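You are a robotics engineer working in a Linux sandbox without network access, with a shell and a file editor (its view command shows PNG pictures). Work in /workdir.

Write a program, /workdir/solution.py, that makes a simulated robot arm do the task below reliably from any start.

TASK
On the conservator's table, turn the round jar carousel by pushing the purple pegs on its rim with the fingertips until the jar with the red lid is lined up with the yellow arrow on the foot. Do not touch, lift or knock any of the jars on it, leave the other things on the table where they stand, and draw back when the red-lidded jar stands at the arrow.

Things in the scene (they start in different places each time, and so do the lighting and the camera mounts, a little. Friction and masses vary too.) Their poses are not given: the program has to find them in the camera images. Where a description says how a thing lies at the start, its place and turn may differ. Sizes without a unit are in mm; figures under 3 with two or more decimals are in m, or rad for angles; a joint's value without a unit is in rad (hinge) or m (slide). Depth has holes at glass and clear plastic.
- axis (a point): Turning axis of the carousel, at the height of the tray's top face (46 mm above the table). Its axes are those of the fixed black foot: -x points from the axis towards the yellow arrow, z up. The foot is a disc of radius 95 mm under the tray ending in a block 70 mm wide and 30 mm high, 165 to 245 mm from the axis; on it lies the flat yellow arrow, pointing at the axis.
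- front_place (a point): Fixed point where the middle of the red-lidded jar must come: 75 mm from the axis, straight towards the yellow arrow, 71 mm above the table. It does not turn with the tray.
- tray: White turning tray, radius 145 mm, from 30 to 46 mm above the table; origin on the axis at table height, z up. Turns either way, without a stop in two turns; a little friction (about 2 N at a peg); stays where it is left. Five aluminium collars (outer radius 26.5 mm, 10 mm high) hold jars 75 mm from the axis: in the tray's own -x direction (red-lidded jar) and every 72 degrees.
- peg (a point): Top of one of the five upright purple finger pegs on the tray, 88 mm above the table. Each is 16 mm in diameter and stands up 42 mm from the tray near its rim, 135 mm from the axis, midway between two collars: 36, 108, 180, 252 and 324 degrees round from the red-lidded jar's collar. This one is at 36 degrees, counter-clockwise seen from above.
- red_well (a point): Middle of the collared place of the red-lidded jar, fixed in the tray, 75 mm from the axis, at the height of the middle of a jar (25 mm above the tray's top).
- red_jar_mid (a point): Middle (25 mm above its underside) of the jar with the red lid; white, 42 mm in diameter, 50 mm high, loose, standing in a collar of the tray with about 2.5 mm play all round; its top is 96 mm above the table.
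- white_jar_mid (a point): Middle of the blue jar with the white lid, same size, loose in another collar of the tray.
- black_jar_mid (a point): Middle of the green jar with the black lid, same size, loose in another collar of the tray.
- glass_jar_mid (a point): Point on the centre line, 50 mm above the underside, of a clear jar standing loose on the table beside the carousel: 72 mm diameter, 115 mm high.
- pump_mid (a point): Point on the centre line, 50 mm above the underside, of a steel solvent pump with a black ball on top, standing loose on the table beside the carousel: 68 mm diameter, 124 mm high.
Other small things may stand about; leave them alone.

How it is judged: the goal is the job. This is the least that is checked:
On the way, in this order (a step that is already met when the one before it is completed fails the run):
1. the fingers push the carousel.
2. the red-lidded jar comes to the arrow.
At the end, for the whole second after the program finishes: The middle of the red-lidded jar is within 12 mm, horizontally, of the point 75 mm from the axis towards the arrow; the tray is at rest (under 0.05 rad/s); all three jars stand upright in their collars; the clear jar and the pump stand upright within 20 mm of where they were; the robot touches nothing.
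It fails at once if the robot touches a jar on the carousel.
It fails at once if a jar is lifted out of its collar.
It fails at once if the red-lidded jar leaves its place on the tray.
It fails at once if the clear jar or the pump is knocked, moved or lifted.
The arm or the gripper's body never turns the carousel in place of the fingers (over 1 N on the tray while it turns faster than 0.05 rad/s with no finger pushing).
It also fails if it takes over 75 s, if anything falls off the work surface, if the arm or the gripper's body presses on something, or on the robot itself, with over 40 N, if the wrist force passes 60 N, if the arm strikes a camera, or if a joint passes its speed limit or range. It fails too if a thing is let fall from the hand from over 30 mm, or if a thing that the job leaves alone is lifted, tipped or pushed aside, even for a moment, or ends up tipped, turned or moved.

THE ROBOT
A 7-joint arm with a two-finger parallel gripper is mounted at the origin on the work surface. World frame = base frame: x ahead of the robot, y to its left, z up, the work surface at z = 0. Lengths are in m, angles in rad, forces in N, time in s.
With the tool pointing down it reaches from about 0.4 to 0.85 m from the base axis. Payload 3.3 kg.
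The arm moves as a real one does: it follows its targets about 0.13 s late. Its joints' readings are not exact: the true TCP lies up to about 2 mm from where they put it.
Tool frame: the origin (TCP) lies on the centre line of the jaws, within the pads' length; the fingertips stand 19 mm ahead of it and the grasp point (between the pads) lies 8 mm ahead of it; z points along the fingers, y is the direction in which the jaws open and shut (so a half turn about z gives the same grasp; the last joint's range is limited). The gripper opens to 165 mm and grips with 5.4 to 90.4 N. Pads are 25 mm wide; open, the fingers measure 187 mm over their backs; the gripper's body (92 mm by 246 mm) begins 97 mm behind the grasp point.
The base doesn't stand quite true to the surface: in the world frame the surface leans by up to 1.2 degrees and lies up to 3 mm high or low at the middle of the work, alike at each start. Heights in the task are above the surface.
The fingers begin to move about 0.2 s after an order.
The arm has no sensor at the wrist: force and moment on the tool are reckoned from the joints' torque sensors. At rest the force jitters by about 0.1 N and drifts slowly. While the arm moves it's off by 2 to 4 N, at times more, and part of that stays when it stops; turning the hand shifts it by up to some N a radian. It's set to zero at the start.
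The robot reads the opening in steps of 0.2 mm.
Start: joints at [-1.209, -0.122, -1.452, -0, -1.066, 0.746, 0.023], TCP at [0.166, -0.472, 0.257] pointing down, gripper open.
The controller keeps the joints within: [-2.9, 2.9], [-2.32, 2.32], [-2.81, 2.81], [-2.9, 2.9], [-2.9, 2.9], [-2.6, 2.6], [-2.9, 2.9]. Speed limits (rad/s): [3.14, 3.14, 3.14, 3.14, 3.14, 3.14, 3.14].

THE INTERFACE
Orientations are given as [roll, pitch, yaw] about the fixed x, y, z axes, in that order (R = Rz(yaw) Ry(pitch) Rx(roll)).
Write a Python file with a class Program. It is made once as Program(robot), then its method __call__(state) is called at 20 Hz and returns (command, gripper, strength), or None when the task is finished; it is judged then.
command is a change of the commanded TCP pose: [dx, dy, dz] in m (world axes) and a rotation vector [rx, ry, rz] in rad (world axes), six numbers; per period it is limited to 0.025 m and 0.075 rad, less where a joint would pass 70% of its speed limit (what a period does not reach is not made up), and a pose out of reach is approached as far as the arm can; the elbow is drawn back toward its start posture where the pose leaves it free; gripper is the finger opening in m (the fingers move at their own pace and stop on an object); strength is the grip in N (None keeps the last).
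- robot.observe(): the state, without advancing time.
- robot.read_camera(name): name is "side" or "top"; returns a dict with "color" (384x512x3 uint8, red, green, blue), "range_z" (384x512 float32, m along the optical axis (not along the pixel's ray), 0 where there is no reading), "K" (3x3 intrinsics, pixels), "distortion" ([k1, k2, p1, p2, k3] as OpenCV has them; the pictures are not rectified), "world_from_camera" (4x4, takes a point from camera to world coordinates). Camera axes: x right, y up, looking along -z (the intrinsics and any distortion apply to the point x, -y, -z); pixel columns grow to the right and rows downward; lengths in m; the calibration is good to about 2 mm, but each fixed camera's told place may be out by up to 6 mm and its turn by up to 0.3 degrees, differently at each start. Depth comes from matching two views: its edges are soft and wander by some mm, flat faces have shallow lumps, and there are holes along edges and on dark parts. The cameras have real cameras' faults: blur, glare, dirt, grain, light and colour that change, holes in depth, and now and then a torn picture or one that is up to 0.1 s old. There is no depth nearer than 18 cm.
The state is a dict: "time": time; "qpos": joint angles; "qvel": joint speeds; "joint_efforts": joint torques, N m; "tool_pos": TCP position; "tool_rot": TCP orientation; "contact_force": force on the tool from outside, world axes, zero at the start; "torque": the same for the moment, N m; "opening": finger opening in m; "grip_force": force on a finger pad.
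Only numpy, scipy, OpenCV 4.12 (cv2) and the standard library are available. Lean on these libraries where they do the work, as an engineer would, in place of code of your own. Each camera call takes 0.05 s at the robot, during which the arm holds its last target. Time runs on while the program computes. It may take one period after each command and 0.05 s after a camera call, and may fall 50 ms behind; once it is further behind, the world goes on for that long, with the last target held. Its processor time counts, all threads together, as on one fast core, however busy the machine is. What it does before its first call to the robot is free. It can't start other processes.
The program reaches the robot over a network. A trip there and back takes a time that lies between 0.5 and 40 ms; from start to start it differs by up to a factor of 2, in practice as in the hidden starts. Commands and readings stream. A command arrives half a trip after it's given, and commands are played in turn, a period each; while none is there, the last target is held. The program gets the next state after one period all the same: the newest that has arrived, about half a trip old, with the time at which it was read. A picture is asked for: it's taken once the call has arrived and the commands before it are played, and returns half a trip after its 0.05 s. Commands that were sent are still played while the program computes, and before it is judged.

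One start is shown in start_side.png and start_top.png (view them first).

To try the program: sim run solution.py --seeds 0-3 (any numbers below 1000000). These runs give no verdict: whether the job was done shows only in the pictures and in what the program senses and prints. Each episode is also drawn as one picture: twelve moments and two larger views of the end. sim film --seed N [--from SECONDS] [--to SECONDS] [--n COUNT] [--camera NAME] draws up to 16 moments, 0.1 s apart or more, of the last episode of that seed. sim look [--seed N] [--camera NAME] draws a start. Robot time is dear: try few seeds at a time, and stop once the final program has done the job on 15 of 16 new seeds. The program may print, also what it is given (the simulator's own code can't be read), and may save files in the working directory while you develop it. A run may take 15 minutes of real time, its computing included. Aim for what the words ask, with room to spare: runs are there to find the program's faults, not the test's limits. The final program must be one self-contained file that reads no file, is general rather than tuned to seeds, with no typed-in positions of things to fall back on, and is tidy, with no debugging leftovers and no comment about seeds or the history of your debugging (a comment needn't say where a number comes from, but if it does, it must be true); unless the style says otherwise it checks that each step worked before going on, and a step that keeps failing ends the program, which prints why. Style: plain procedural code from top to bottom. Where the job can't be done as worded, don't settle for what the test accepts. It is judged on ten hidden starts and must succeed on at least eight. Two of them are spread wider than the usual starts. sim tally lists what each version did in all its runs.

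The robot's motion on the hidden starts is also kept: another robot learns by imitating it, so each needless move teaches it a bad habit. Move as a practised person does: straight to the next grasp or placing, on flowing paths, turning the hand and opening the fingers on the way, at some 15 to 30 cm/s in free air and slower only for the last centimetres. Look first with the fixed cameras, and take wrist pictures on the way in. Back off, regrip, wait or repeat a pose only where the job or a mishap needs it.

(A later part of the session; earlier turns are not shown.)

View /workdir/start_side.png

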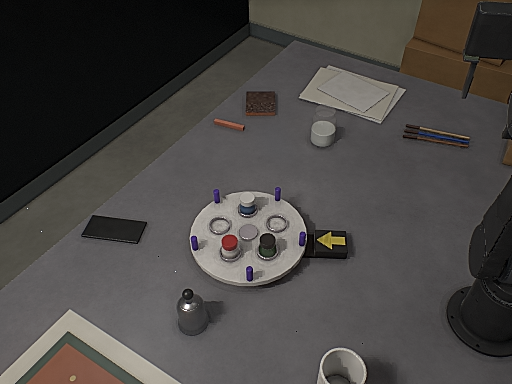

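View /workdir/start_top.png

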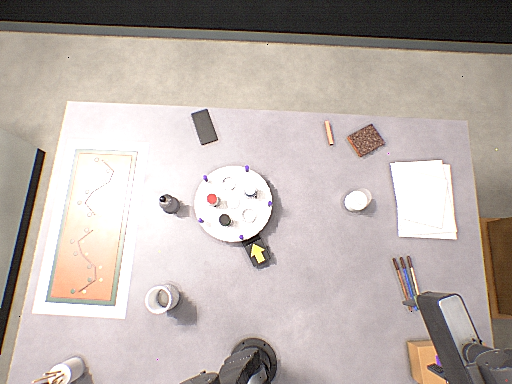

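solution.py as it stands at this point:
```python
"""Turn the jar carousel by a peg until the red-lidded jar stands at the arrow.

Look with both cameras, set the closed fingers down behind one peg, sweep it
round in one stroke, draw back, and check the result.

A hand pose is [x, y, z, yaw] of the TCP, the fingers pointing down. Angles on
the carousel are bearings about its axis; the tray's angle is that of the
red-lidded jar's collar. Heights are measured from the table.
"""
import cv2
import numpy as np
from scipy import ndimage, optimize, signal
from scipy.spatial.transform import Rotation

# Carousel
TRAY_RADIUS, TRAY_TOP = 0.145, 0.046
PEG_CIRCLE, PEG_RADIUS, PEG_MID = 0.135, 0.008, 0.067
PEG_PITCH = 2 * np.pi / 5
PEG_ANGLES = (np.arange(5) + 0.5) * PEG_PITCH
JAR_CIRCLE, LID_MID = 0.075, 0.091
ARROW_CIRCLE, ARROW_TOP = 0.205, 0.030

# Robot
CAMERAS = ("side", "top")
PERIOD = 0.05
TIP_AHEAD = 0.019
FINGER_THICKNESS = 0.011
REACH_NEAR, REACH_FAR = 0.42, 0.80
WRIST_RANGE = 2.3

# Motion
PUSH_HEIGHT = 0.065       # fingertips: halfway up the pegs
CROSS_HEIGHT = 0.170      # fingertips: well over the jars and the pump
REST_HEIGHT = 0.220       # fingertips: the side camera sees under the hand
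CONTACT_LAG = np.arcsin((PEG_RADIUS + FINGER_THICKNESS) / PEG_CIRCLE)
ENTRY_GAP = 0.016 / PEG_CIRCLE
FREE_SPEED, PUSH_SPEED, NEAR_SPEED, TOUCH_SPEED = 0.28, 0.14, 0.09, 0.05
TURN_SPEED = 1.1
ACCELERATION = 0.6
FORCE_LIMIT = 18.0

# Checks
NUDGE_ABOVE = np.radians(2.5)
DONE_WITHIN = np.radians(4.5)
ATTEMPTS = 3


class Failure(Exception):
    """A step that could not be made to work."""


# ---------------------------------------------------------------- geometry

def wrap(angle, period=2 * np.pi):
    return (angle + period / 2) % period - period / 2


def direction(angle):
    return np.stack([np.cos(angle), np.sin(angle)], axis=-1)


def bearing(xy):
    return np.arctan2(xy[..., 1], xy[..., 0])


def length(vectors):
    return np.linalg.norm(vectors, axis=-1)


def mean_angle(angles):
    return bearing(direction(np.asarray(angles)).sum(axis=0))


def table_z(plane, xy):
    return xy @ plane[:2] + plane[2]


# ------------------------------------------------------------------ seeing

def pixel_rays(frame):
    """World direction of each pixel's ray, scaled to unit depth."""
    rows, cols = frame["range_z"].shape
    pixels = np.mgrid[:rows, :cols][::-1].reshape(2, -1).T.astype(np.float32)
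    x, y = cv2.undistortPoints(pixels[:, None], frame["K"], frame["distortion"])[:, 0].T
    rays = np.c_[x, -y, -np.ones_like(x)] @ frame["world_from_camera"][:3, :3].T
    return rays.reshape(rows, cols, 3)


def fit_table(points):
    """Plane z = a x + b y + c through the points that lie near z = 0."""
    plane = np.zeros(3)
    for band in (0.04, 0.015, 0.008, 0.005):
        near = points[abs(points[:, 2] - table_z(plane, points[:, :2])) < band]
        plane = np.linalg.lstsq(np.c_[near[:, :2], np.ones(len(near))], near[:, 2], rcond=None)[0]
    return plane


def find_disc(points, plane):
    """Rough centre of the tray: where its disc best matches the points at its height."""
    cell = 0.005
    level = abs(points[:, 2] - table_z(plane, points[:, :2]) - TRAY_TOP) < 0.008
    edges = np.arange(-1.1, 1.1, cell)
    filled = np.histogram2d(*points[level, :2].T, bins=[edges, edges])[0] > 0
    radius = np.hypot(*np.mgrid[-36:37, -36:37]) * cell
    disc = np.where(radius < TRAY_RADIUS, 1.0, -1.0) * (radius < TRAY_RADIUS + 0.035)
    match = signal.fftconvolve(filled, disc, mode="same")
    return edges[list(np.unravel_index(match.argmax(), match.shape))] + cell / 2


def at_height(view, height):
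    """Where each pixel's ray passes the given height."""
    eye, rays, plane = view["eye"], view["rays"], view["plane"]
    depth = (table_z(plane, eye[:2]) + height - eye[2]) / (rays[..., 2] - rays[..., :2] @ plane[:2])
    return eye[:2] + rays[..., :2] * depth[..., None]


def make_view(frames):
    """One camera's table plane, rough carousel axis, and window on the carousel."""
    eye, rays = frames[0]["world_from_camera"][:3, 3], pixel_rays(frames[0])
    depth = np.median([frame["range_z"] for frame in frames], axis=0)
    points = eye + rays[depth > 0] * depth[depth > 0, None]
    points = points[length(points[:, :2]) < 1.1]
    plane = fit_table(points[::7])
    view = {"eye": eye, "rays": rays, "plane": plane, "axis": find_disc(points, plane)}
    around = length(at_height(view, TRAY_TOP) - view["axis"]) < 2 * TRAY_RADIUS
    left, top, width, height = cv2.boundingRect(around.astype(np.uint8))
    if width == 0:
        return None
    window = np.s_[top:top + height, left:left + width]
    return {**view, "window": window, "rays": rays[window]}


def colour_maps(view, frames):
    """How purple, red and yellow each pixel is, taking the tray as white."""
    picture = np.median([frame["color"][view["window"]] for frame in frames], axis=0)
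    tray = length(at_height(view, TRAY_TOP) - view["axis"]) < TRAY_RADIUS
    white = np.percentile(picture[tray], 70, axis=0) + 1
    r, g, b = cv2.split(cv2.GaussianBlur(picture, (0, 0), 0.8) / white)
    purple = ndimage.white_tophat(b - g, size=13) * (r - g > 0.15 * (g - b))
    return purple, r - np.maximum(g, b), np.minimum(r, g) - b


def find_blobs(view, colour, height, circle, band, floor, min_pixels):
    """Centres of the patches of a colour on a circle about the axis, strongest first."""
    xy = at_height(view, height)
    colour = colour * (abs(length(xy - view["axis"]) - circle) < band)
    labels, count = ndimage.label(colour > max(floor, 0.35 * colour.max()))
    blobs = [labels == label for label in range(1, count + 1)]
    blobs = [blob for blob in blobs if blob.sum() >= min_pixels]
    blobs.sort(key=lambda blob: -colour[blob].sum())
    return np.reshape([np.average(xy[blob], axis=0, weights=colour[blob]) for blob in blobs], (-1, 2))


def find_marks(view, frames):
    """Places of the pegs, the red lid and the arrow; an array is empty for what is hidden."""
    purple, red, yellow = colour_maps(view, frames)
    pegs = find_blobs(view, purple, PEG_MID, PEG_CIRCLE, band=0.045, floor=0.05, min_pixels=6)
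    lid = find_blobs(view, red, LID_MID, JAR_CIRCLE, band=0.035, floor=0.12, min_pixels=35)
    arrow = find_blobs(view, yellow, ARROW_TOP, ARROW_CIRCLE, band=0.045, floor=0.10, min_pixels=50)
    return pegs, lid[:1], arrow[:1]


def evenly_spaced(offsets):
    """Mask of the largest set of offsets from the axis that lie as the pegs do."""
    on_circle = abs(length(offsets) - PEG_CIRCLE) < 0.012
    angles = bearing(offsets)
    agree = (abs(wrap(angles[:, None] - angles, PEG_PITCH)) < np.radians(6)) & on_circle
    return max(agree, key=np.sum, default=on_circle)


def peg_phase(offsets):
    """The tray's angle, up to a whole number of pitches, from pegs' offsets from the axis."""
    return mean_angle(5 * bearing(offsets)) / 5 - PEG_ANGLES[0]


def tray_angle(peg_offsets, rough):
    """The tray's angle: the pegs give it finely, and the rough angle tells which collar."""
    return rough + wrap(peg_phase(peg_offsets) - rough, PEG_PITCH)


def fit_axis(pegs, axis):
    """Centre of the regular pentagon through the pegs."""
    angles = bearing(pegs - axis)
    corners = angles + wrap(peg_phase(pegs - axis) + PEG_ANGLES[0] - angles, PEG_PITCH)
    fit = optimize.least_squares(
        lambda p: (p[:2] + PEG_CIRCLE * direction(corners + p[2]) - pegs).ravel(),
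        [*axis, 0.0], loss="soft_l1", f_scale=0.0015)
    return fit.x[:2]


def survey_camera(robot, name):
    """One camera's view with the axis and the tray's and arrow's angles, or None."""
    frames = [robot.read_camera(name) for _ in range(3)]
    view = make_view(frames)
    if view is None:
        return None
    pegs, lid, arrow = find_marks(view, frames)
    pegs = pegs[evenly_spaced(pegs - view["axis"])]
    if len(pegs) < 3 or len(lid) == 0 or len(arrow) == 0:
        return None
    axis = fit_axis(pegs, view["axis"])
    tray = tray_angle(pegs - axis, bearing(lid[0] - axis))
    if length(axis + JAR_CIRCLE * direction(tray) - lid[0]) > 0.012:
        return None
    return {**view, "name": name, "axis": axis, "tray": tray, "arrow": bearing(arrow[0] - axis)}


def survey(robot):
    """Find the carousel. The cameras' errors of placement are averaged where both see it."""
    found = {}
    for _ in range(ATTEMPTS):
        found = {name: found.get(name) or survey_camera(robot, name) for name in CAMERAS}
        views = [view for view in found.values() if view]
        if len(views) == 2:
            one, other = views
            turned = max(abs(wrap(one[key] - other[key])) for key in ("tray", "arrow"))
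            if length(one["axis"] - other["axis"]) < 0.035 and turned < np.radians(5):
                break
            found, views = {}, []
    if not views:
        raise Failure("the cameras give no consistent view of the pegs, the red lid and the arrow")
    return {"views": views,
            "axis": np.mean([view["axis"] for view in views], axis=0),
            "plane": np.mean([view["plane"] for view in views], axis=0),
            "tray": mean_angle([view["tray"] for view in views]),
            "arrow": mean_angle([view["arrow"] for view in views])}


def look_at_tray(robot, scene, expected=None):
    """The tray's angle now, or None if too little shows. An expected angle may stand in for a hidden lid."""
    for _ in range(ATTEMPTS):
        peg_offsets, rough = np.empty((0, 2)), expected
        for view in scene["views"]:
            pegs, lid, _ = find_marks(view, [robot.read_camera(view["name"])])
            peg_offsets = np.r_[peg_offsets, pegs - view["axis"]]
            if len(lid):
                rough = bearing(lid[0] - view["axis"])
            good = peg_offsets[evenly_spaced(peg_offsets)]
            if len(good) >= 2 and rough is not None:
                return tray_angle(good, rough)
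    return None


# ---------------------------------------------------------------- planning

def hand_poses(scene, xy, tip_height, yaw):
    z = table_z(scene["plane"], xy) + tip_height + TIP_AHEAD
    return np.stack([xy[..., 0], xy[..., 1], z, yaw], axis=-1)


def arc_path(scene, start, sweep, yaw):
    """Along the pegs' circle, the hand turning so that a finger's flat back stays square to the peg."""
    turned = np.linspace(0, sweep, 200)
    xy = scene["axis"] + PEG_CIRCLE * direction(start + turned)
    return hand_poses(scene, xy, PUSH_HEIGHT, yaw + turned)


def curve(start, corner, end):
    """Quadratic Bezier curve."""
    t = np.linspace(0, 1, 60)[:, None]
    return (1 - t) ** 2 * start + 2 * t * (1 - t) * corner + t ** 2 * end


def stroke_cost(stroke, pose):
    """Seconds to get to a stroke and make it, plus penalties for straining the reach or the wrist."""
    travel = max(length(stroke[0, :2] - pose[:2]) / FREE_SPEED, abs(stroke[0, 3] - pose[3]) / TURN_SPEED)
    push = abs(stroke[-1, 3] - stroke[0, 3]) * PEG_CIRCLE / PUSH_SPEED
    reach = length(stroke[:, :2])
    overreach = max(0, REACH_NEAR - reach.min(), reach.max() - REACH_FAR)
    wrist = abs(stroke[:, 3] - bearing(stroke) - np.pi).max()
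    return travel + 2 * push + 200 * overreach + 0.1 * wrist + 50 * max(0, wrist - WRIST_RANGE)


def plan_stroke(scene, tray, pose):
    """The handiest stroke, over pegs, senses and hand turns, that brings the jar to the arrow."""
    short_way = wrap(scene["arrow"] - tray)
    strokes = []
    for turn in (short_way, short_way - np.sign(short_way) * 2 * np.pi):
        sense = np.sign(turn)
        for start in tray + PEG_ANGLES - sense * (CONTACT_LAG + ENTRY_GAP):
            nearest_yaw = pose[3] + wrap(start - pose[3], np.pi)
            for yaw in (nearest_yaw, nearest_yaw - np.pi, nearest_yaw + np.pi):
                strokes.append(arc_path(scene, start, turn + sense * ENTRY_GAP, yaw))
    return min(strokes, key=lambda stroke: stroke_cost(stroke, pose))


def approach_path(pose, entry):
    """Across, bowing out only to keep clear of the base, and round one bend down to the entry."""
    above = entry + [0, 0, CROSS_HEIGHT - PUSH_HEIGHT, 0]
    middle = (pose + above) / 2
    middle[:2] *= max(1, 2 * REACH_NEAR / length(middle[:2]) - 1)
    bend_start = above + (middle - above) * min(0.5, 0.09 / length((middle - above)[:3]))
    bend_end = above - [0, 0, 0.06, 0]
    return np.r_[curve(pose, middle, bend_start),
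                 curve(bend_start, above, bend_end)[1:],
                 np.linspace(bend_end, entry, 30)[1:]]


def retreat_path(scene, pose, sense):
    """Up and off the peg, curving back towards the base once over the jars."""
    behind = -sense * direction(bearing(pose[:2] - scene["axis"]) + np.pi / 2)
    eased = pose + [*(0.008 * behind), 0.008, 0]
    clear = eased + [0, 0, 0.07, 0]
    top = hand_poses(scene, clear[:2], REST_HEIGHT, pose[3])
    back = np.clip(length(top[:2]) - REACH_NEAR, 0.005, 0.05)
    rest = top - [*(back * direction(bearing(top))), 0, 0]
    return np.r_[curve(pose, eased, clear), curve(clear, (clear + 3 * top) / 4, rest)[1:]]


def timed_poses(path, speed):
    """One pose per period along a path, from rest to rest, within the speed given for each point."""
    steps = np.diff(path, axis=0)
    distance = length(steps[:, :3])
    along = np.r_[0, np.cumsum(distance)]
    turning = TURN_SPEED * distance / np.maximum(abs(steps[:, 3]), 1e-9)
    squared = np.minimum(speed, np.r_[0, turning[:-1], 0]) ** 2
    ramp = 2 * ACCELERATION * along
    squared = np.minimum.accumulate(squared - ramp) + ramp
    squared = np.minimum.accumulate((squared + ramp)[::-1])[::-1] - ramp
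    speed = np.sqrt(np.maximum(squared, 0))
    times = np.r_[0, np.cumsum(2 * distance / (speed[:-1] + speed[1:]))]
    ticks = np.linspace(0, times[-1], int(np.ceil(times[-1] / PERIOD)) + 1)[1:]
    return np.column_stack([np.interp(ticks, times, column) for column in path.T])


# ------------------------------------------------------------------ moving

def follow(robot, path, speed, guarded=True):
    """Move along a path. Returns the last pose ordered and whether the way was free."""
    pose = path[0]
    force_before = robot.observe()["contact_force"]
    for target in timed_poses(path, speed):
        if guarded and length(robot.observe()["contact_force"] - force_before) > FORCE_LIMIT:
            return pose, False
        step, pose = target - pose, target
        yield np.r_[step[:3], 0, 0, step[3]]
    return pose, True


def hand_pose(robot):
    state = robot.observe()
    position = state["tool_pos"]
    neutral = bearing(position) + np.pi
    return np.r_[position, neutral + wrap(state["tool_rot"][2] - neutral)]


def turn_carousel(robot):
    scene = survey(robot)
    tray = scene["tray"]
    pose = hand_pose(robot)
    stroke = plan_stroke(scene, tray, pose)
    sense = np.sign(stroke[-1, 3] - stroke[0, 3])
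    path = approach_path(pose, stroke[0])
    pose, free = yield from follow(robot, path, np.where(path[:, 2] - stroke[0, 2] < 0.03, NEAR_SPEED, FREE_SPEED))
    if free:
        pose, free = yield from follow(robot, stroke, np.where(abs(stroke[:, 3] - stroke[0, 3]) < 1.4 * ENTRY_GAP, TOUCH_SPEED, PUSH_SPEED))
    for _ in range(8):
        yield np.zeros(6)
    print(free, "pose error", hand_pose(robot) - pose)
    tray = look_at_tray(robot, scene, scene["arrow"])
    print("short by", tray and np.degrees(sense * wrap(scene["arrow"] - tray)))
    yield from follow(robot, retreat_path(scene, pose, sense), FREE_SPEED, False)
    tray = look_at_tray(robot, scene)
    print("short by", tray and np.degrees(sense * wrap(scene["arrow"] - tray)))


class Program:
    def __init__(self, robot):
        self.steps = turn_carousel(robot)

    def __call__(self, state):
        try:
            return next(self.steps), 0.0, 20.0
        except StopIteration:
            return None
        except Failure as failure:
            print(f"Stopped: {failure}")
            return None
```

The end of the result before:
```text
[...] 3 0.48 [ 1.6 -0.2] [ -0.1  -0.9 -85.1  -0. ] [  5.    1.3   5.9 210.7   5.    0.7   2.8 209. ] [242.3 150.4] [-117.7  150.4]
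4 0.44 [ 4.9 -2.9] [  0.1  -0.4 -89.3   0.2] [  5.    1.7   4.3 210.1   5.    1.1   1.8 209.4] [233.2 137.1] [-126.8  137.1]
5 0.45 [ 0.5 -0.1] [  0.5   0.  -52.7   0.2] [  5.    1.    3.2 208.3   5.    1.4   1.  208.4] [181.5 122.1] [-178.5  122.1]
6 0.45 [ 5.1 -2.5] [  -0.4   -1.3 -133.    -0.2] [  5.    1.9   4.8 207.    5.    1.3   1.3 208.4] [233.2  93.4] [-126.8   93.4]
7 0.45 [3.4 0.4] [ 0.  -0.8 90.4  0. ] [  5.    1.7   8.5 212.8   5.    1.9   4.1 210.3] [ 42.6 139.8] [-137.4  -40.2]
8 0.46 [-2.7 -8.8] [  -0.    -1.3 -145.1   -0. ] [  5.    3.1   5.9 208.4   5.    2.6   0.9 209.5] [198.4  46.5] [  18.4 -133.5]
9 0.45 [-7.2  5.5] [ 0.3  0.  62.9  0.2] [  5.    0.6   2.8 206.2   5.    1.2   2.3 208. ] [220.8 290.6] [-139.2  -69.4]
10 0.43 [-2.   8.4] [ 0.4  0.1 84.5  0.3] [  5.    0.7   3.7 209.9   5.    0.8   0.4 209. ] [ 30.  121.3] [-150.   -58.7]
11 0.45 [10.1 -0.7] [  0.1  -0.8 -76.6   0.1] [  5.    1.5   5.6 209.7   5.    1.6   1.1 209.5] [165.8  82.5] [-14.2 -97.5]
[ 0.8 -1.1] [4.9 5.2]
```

```bash
cd /workdir; cat > t3.py <<'E'
from solution import *
import pickle,time,glob
class R:
    def __init__(s,d): s.d=d;s.i=0
    def read_camera(s,n): s.i+=1; return s.d[n][s.i%3]
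np.set_printoptions(precision=1,suppress=True,linewidth=200)
A=[]
for i in range(12):
    d=pickle.load(open(f'data/s{i}.pkl','rb'));sc=survey(R(d));o=[]
    for v in sc['views']:
        p,l,ar=find_marks(v,d[v['name']]);u=direction(bearing(v['axis']-v['eye'][:2])+np.array([0,np.pi/2]))
        # tray's outline from depth
        f=d[v['name']];dep=np.median([x['range_z'] for x in f],0)[v['window']];P=v['eye']+v['rays']*dep[...,None];h=P[...,2]-table_z(v['plane'],P[...,:2])
        xy=at_height(v,TRAY_TOP);m=(length(xy-v['axis'])<.135)&(dep>0)&(abs(h-.046)<.01)
        o+=[*(u@(l[0]-v['axis']-JAR_CIRCLE*direction(v['tray']))),*(u@(make_view(f)['axis']-v['axis'])),length(p-v['axis']).mean(),np.median(h[m])]
    A.append(np.array(o)*1000)
print(np.array(A));print(np.mean(A,0),np.std(A,0))
E
python3 t3.py
```

```text
[[ -3.6   0.2  -3.1  -0.4 135.8  46.8  -1.7  -0.7  -4.5  -1.4 135.7  45.6]
 [ -2.8   0.2  -2.3   1.3 135.   46.3  -2.3  -0.6  -0.8   3.  135.3  45.8]
 [ -4.2  -0.3  -7.8  -0.9 136.1  46.5  -3.6  -0.7  -4.    2.6 136.8  45.7]
 [ -5.9  -0.2  -8.    0.7 135.8  46.6  -2.7   0.4  -2.4  -3.3 135.2  45.2]
 [ -4.1   1.4  -6.9   1.5 135.6  46.2  -1.5   0.9  -2.4  -1.5 135.3  46. ]
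 [ -3.2   0.2  -3.6   0.7 135.5  47.1  -0.6  -0.7  -0.6  -1.8 135.8  45.9]
 [ -4.7   0.6  -5.2   1.4 136.6  46.4  -1.3   0.1  -1.5  -2.3 135.7  45.7]
 [ -8.4  -0.9  -9.2   0.8 135.4  46.6  -4.1  -0.4  -1.5  -1.6 136.5  46. ]
 [ -5.9   0.7  -9.5   0.7 136.2  46.5  -0.9   0.   -1.4  -0.2 136.2  45.8]
 [ -2.8   0.1  -4.1  -0.7 135.2  46.5  -2.   -1.   -4.9  -1.7 135.8  46.4]
 [ -3.7   0.1  -7.5  -2.8 135.2  46.7  -0.4  -0.   -1.3  -2.4 135.3  46.2]
 [ -5.4   1.4  -5.   -0.2 135.6  47.3   0.2  -1.1  -1.8  -2.2 135.9  45.9]]
[ -4.6   0.3  -6.    0.2 135.7  46.6  -1.8  -0.3  -2.2  -1.1 135.8  45.8] [1.6 0.6 2.3 1.2 0.4 0.3 1.2 0.6 1.4 1.9 0.5 0.3]
```

```bash
cd /workdir; sed -i 's|white_tophat(b - g, size=13)|white_tophat((b - g) / (b + 0.1), size=13)|; s|band=0.045, floor=0.05|band=0.045, floor=0.07|' solution.py; python3 t3.py; python3 t2.py
```

```text
[[ -2.7   0.3  -2.2  -0.3 135.8  46.8  -1.7  -0.1  -4.5  -0.9 135.7  45.6]
 [ -2.1  -0.1  -1.7   1.1 135.2  46.3  -2.1  -0.3  -0.6   3.3 135.8  45.8]
 [ -3.    0.3  -6.6  -0.4 136.3  46.5  -2.3  -0.1  -2.7   3.2 136.9  45.7]
 [ -2.6   0.7  -4.6   1.6 135.4  46.6  -1.7   0.8  -1.3  -2.9 134.9  45.2]
 [ -2.3   0.4  -5.    0.7 136.   46.2  -1.5   0.6  -2.6  -1.9 135.4  46. ]
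 [ -2.6   0.4  -3.1   0.8 135.6  47.1  -0.7  -0.3  -0.6  -1.5 135.8  45.9]
 [ -2.9   0.3  -3.4   1.1 136.2  46.4  -1.6   0.3  -1.8  -2.2 142.   45.7]
 [ -4.6  -0.4  -5.4   1.3 135.9  46.6  -2.8  -0.1  -0.1  -1.5 135.8  46. ]
 [ -2.8   0.1  -6.4   0.4 135.8  46.5  -1.   -0.6  -1.6  -0.9 136.5  45.8]
 [ -1.7   0.1  -3.   -0.6 134.9  46.5  -1.9  -0.9  -4.8  -1.6 140.7  46.4]
 [ -2.5  -0.3  -6.1  -3.1 135.2  46.7  -0.8   0.   -1.8  -2.3 135.7  46.2]
 [ -2.8   1.   -2.5  -0.7 135.3  47.3  -0.1  -1.1  -2.   -2.1 135.9  45.9]]
[ -2.7   0.2  -4.2   0.2 135.6  46.6  -1.5  -0.1  -2.   -0.9 136.8  45.8] [0.7 0.4 1.7 1.2 0.4 0.3 0.7 0.5 1.4 1.9 2.1 0.3]
0 0.46 [-8.1 -2.1] [  0.5  -0.2 116.2   0.2] [  5.    1.    2.7 208.4   4.    2.    1.7 212. ] [ 80.1 203.1] [-99.9  23.1]
1 0.48 [  2.  -10.4] [  -0.    0. -155.   -0.] [  5.    1.1   2.1 205.8   5.    1.8   2.2 206.6] [259.   97.2] [ 79.  -82.8]
2 0.46 [1.7 3.2] [  0.1  -0.1 -55.5   0. ] [  5.    1.7   3.  208.5   5.    2.6   2.3 209.9] [185.9 123.6] [-174.1  123.6]
3 0.50 [-0.1  2.4] [ -0.1  -0.2 -84.9  -0.1] [  5.    0.9   2.7 207.9   5.    0.8   1.9 207.9] [242.4 150.6] [-117.6  150.6]
4 0.46 [ 4.3 -1.1] [  0.4   0.  -89.    0.2] [  5.    1.8   2.3 209.2   5.    1.1   1.6 209.5] [233.2 137.4] [-126.8  137.4]
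5 0.48 [0.2 0.6] [  0.3   0.2 -52.7   0.2] [  5.    0.8   2.6 207.8   5.    1.9   0.7 208.5] [181.6 122. ] [-178.4  122. ]
6 0.46 [ 4.1 -0.7] [  -0.3   -0.7 -132.8   -0.1] [  5.    1.7   2.9 206.8   6.   93.8   1.6 208.7] [233.1  93.6] [-126.9   93.6]
7 0.48 [2.1 3.4] [ 0.1 -0.3 90.4  0.1] [  5.    1.6   4.6 209.1   5.    1.4   2.8 209.3] [ 42.6 139.8] [-137.4  -40.2]
8 0.49 [-4.1 -6.6] [   0.2   -0.7 -144.7    0.1] [  5.    1.4   2.8 207.5   5.    2.    1.2 209.9] [198.5  47. ] [  18.5 -133. ]
9 0.48 [-7.7  6.5] [ 0.3  0.3 63.   0.2] [  5.    0.2   1.7 205.8   6.   69.8   2.1 207.8] [220.8 290.7] [-139.2  -69.3]
10 0.45 [-2.5 10.1] [ 0.3  0.3 84.6  0.1] [  5.    0.6   2.5 208.7   5.    1.5   0.9 209.5] [ 29.9 121.4] [-150.1  -58.6]
11 0.46 [9.1 1.8] [ -0.   -0.4 -76.4  -0. ] [  5.    0.5   3.  207.8   5.    1.3   1.1 209.7] [165.8  82.7] [-14.2 -97.3]
[0.1 0.6] [4.8 5.2]
```

```bash
cd /workdir; sed -i 's/PEG_MID = 0.135, 0.008, 0.067/PEG_MID = 0.135, 0.008, 0.069/' solution.py
cat > tail.txt <<'E'

import pickle
_P=Program
class _R:
    def __init__(s,r): s.r=r; s.frames=[]
    def observe(s): return s.r.observe()
    def read_camera(s,n):
        f=s.r.read_camera(n); s.frames.append((n,s.r.observe()['time'],f)); return f
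class Program:
    def __init__(s,robot): s.r=_R(robot); s.p=_P(s.r); s.log=[]
    def __call__(s,st):
        o=s.p(st); s.log.append((st,o))
        if o is None:
            f='data/run_%.6f.pkl'%s.r.frames[0][2]['world_from_camera'][0][3]
            pickle.dump((s.log,s.r.frames),open(f,'wb'));print('FILE',f)
            q=np.array([l[0]['qpos'] for l in s.log]);print('qmin',q.min(0).round(2),'qmax',q.max(0).round(2))
        return o
E
cat solution.py tail.txt > dev.py; sim run dev.py --seeds 0-1
```

```text
seed 0: ran (8.95 s, 0.17 s of it while the program computed)
  peaks (forces smoothed over 0.04 s; joint_speed as a share of its limit): {'wrist_N': 3.96, 'joint_speed': 0.3}
  printed:
    True pose error [ 0.00210642 -0.0041216   0.0019003  -0.00042903]
    short by 2.161612075614004
    short by 1.737929135340869
    FILE data/run_0.125336.pkl
    qmin [-1.21 -0.16 -1.52 -0.   -1.07  0.62 -0.39] qmax [ 0.03  0.59 -0.89  0.   -0.74  0.95  1.48]
seed 1: ran (10.57 s, 0.15 s of it while the program computed)
  peaks (forces smoothed over 0.04 s; joint_speed as a share of its limit): {'wrist_N': 3.64, 'joint_speed': 0.3}
  printed:
    True pose error [ 0.00275679 -0.00294128  0.00284945  0.00139421]
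    short by -0.9284754980199984
    short by -1.923624919005766
    FILE data/run_0.125152.pkl
    qmin [-1.21 -0.31 -1.79 -0.   -1.14  0.5  -0.85] qmax [ 0.53  0.2  -1.45  0.   -0.87  0.75  1.48]
seed 0 drawn, picture: /workdir/pics/film_14_0.png
seed 1 drawn, picture: /workdir/pics/film_14_1.png
2 run
```

View /workdir/pics/film_14_0.png

```bash
cd /workdir; cat > lg.py <<'E'
import pickle,sys,numpy as np,cv2
np.set_printoptions(precision=1,suppress=True,linewidth=200)
log,fr=pickle.load(open(sys.argv[1],'rb'))
c=log[0][0]['tool_pos'].copy()
for i,(s,o) in enumerate(log):
    if i%3==0: print('%.2f'%s['time'],s['tool_pos']*1000,(s['tool_pos']-c)*1000,np.degrees(s['tool_rot']),s['contact_force'],'%.4f'%s['opening'],'%.1f'%s['grip_force'])
    if o: c+=o[0][:3]
E
python3 lg.py data/run_0.125152.pkl
python3 - <<'E'
import pickle,cv2,numpy as np
r=[]
for f in('0.125336','0.125152'):
    log,fr=pickle.load(open(f'data/run_{f}.pkl','rb'));print([(n,t) for n,t,_ in fr])
    r.append(np.hstack([x[2]['color'][60:330,150:420,::-1] for x in fr[6:8]]))
cv2.imwrite('pics/z.png',cv2.resize(np.vstack(r),None,fx=3,fy=3,interpolation=cv2.INTER_CUBIC))
E
```

View /workdir/pics/z.png

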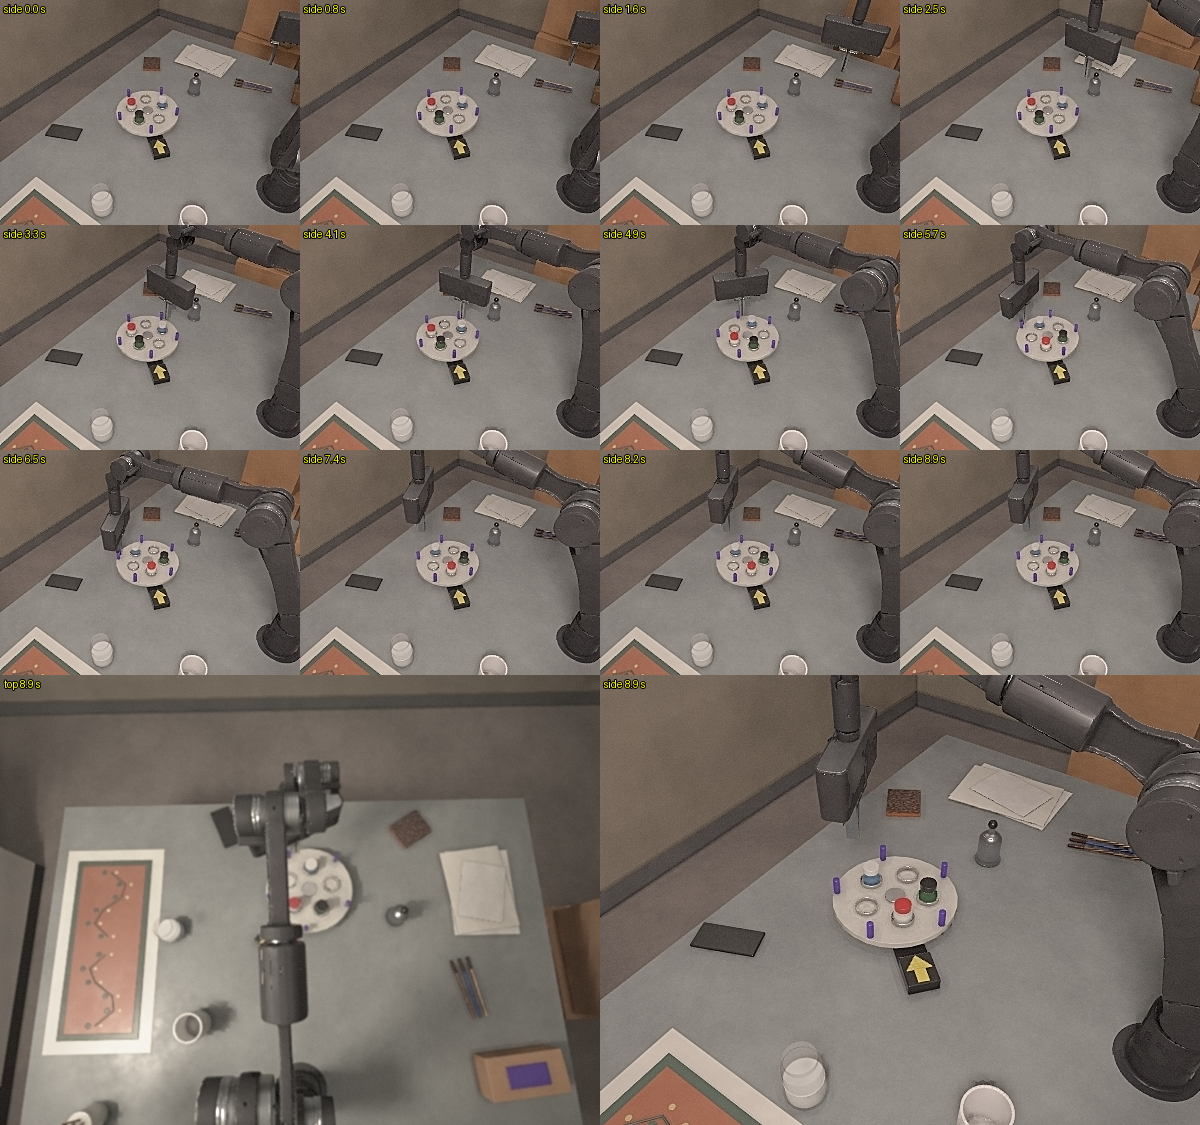

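```text
0.00 [ 165.3 -469.5  254.9] [0. 0. 0.] [179.9  -0.5 109.3] [0. 0. 0.] 0.1653 0.0
0.62 [ 167.6 -468.8  255.2] [-4.7 -6.6  1. ] [179.9  -0.3 109.7] [ 0.6 -0.4 -0.4] 0.1653 0.0
0.77 [ 174.9 -463.1  255.7] [ -8.9 -13.1   2.5] [180.   -0.  111.4] [-0.2  0.1  0.1] 0.1489 0.0
0.92 [ 189.5 -447.3  254.9] [-16.3 -21.3   3.9] [180.   0. 115.] [-1.2  0.5  0.5] 0.1105 0.0
1.07 [ 213.1 -421.5  252.8] [-19.9 -26.5   4.6] [180.    0.  120.9] [ 0.7  0.2 -0.5] 0.0707 0.0
1.22 [ 239.5 -390.   250.3] [-19.9 -27.    4.8] [180.   -0.1 127.9] [1.3 1.1 0.8] 0.0309 0.0
1.37 [ 265.3 -357.3  247.5] [-19.7 -26.9   4.9] [180.   -0.2 135.1] [1.5 1.8 1. ] 0.0024 0.0
1.52 [ 290.6 -324.5  244.7] [-19.  -27.6   5. ] [180.   -0.2 142.3] [2.  1.8 0.2] 0.0004 0.0
1.67 [ 314.8 -291.   241.9] [-18.3 -28.3   5. ] [180.   -0.2 149.6] [ 1.9  2.5 -0.9] 0.0004 0.0
1.82 [ 338.  -256.7  239. ] [-17.4 -29.1   5.1] [180.   -0.2 157. ] [1.1 2.8 0.3] 0.0004 0.0
1.97 [ 359.9 -221.5  236.1] [-16.4 -29.7   5.1] [179.9  -0.2 164.5] [2.4 5.5 0.3] 0.0004 0.0
2.12 [ 379.7 -185.   233.5] [-16.1 -29.8   5.5] [179.9  -0.2 172. ] [ 1.4  3.7 -0.3] 0.0004 0.0
2.27 [ 398.7 -147.7  231. ] [-15.  -29.9   6. ] [179.9  -0.2 179.7] [1.6 4.7 0.2] 0.0004 0.0
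2.42 [ 415.  -109.7  226.3] [-15.  -30.    4.3] [ 179.9   -0.3 -172.6] [1.3 5.1 0.8] 0.0004 0.0
2.57 [430.2 -71.5 222.7] [-14.1 -30.8   3.7] [ 179.8   -0.4 -164.9] [ 2.   5.8 -0.6] 0.0004 0.0
2.72 [444.  -32.8 219.7] [-12.7 -31.6   3.8] [ 179.8   -0.4 -157.2] [ 1.1  7.2 -1.2] 0.0004 0.0
2.87 [456.1   6.6 216.6] [-10.9 -32.5   3.8] [ 179.8   -0.3 -149.5] [0.5 7.4 0.6] 0.0004 0.0
3.02 [466.3  46.7 213.6] [ -8.8 -33.    3.7] [ 179.8   -0.2 -141.7] [1.4 7.8 0.9] 0.0004 0.0
3.17 [473.7  87.3 210.6] [ -7.1 -33.6   3.8] [ 179.8   -0.2 -134.1] [-0.9  8.2 -0.2] 0.0004 0.0
3.32 [478.9 128.2 207.7] [ -5.2 -34.    3.8] [ 179.8   -0.2 -126.5] [-1.1  8.8  0.7] 0.0004 0.0
3.47 [481.7 169.4 204.7] [ -3.6 -34.2   4.6] [ 179.8   -0.2 -118.9] [-0.9  8.8 -0.3] 0.0004 0.0
3.62 [483.1 210.4 199.6] [ -3.  -32.7  11.8] [ 179.9   -0.1 -111.5] [-1.9  8.1  0.4] 0.0004 0.0
3.77 [484.5 248.2 183.9] [ -2.  -21.5  24.7] [ 180.    -0.  -104.9] [-3.7 11.5 -0.4] 0.0004 0.0
3.92 [486.5 269.4 156.8] [-0.2 -4.3 25.4] [-179.9    0.1 -101.3] [-2.5 11.   0.1] 0.0004 0.0
4.07 [486.2 271.7 131. ] [-0.5 -2.  15.5] [ 179.9   -0.1 -100.8] [-2.6 10.7 -0.8] 0.0004 0.0
4.22 [486.2 271.8 115.5] [-0.5 -1.9 13.5] [ 179.9   -0.1 -100.8] [-3.9  9.2 -0.5] 0.0004 0.0
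4.37 [486.5 271.8 102.3] [-0.1 -1.9 10.2] [ 179.9   -0.1 -100.8] [-3.7  9.6 -0.2] 0.0004 0.0
4.52 [487.  271.4  94.6] [-2.5 -1.7  3.6] [ 179.9   -0.1 -101. ] [-3.6  9.2 -0.4] 0.0004 0.0
4.67 [490.6 269.9  91.7] [-6.2 -1.4  0.9] [ 179.9   -0.1 -102.9] [-4.  10.7 -0.6] 0.0004 0.0
4.82 [498.6 268.5  92.2] [-5.4 -0.6  1.6] [ 180.    -0.  -105.9] [-2.9  9.4  0.1] 0.0004 0.0
4.97 [506.  266.3  92.3] [-7.   0.6  1.9] [ 180.    -0.  -109.2] [-3.2  8.9 -0.4] 0.0004 0.0
5.12 [516.8 262.2  92. ] [-13.9   5.4   2.1] [ 179.9   -0.  -114.5] [-4.6 13.4  0.7] 0.0004 1.2
5.27 [534.6 253.3  91.7] [-13.1   8.7   2.2] [ 180.     0.1 -122.8] [-3.3 13.1  0. ] 0.0004 1.2
5.42 [552.  240.9  91.3] [-10.7  11.    2.2] [-180.     0.2 -131.6] [-1.7 11.8  0.1] 0.0004 1.2
5.57 [567.1 226.   90.9] [-8.  12.9  2.3] [-180.     0.3 -140.5] [-0.5 12.   0.7] 0.0004 1.2
5.72 [579.7 209.   90.5] [-5.2 14.5  2.2] [-180.     0.4 -149.4] [-0.1 11.5 -0.2] 0.0004 1.2
5.87 [589.5 190.2  90.2] [-2.2 15.6  2.3] [ 180.     0.4 -158.4] [ 1.5 11.7 -0.8] 0.0004 1.2
6.02 [596.1 170.2  90. ] [ 0.8 16.2  2.5] [ 179.9    0.5 -167.3] [ 2.8 11.  -2.4] 0.0004 1.2
6.17 [599.7 149.5  89.7] [ 4.1 16.5  2.4] [ 179.9    0.4 -176.3] [1.6 8.5 1.2] 0.0004 1.2
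6.32 [600.  128.5  89.5] [ 7.2 16.3  2.4] [179.8   0.4 174.8] [ 2.6 10.   1. ] 0.0004 1.2
6.47 [597.  107.8  89.5] [10.3 15.6  2.5] [179.7   0.4 166. ] [ 4.4  7.2 -0.7] 0.0004 1.2
6.62 [590.9  87.7  89.4] [13.3 14.4  2.6] [179.7   0.4 157.1] [ 4.7  7.1 -0. ] 0.0004 1.2
6.77 [581.7  68.9  89.4] [16.  12.8  2.6] [179.6   0.4 148.1] [ 5.7  5.4 -0.3] 0.0004 1.2
6.92 [569.5  51.5  89.6] [18.3 10.7  2.6] [179.5   0.4 139.2] [ 6.   4.1 -0.7] 0.0004 1.2
7.07 [554.6  36.5  89.8] [20.   8.4  2.7] [179.5   0.4 130.3] [ 4.2  1.4 -0.3] 0.0004 1.2
7.22 [537.6  23.9  90. ] [21.4  5.9  2.8] [179.5   0.3 121.4] [ 5.5  1.9 -1.2] 0.0004 1.2
7.37 [518.6  13.9  90.3] [22.2  3.   2.8] [179.4   0.2 112.4] [ 4.6  0.7 -0.2] 0.0004 1.2
7.52 [498.9   7.3  90.6] [17.7 -0.4  2.8] [179.5   0.1 103.8] [ 1.6  0.5 -0.2] 0.0004 1.0
7.67 [486.2   4.8  90.8] [ 8.  -2.5  2.9] [179.6   0.1  98.5] [ 1.5 -0.1 -1. ] 0.0004 0.7
7.82 [482.7   4.4  90.8] [ 4.5 -2.9  2.9] [179.7   0.1  97.6] [ 1.9 -0.5  0.8] 0.0004 0.7
7.97 [481.5   4.3  90.8] [ 3.3 -2.9  2.9] [179.7   0.   97.5] [ 3.1 -1.6  1.1] 0.0004 0.8
8.17 [480.    4.3  90.7] [ 0.3 -3.2  0.6] [179.9   0.   97.4] [ 2.8 -0.2  1.8] 0.0004 0.8
8.32 [478.8   4.8  94.3] [-4.5 -3.2 -9.8] [-179.7   -0.    97.4] [ 0.5 -0.7 -2. ] 0.0004 0.0
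8.47 [481.5   6.6 111.1] [ -4.   -1.6 -19.6] [-179.6   -0.    97.6] [-1.3 -0.1 -0.3] 0.0004 0.0
8.62 [486.2   6.9 140.2] [  0.1  -1.4 -28.7] [-179.9   -0.    97.6] [-0.4  0.4 -2.4] 0.0004 0.0
8.77 [486.    6.8 178.5] [  8.6  -1.3 -28.9] [-180.     0.    97.6] [ 1.8  1.5 -0.6] 0.0004 0.0
8.92 [474.5   6.6 214.2] [ 16.8  -1.2 -16.7] [179.9   0.   97.6] [-0.2  0.9  0.3] 0.0004 0.0
9.07 [454.1   6.  235.8] [12.2 -1.5 -4.5] [-179.8   -0.    97.5] [-1.9 -0.8  0.1] 0.0004 0.0
9.22 [442.    5.6 245. ] [ 5.8 -1.8  2.3] [179.9   0.   97.5] [-0.9  0.7  0.5] 0.0004 0.0
[('side', 0.05), ('side', 0.1083), ('side', 0.1583), ('top', 0.3), ('top', 0.35), ('top', 0.4083), ('side', 6.4417), ('side', 7.65)]
[('side', 0.05), ('side', 0.1083), ('side', 0.1583), ('top', 0.2917), ('top', 0.35), ('top', 0.4), ('side', 8.0667), ('side', 9.2667)]
```

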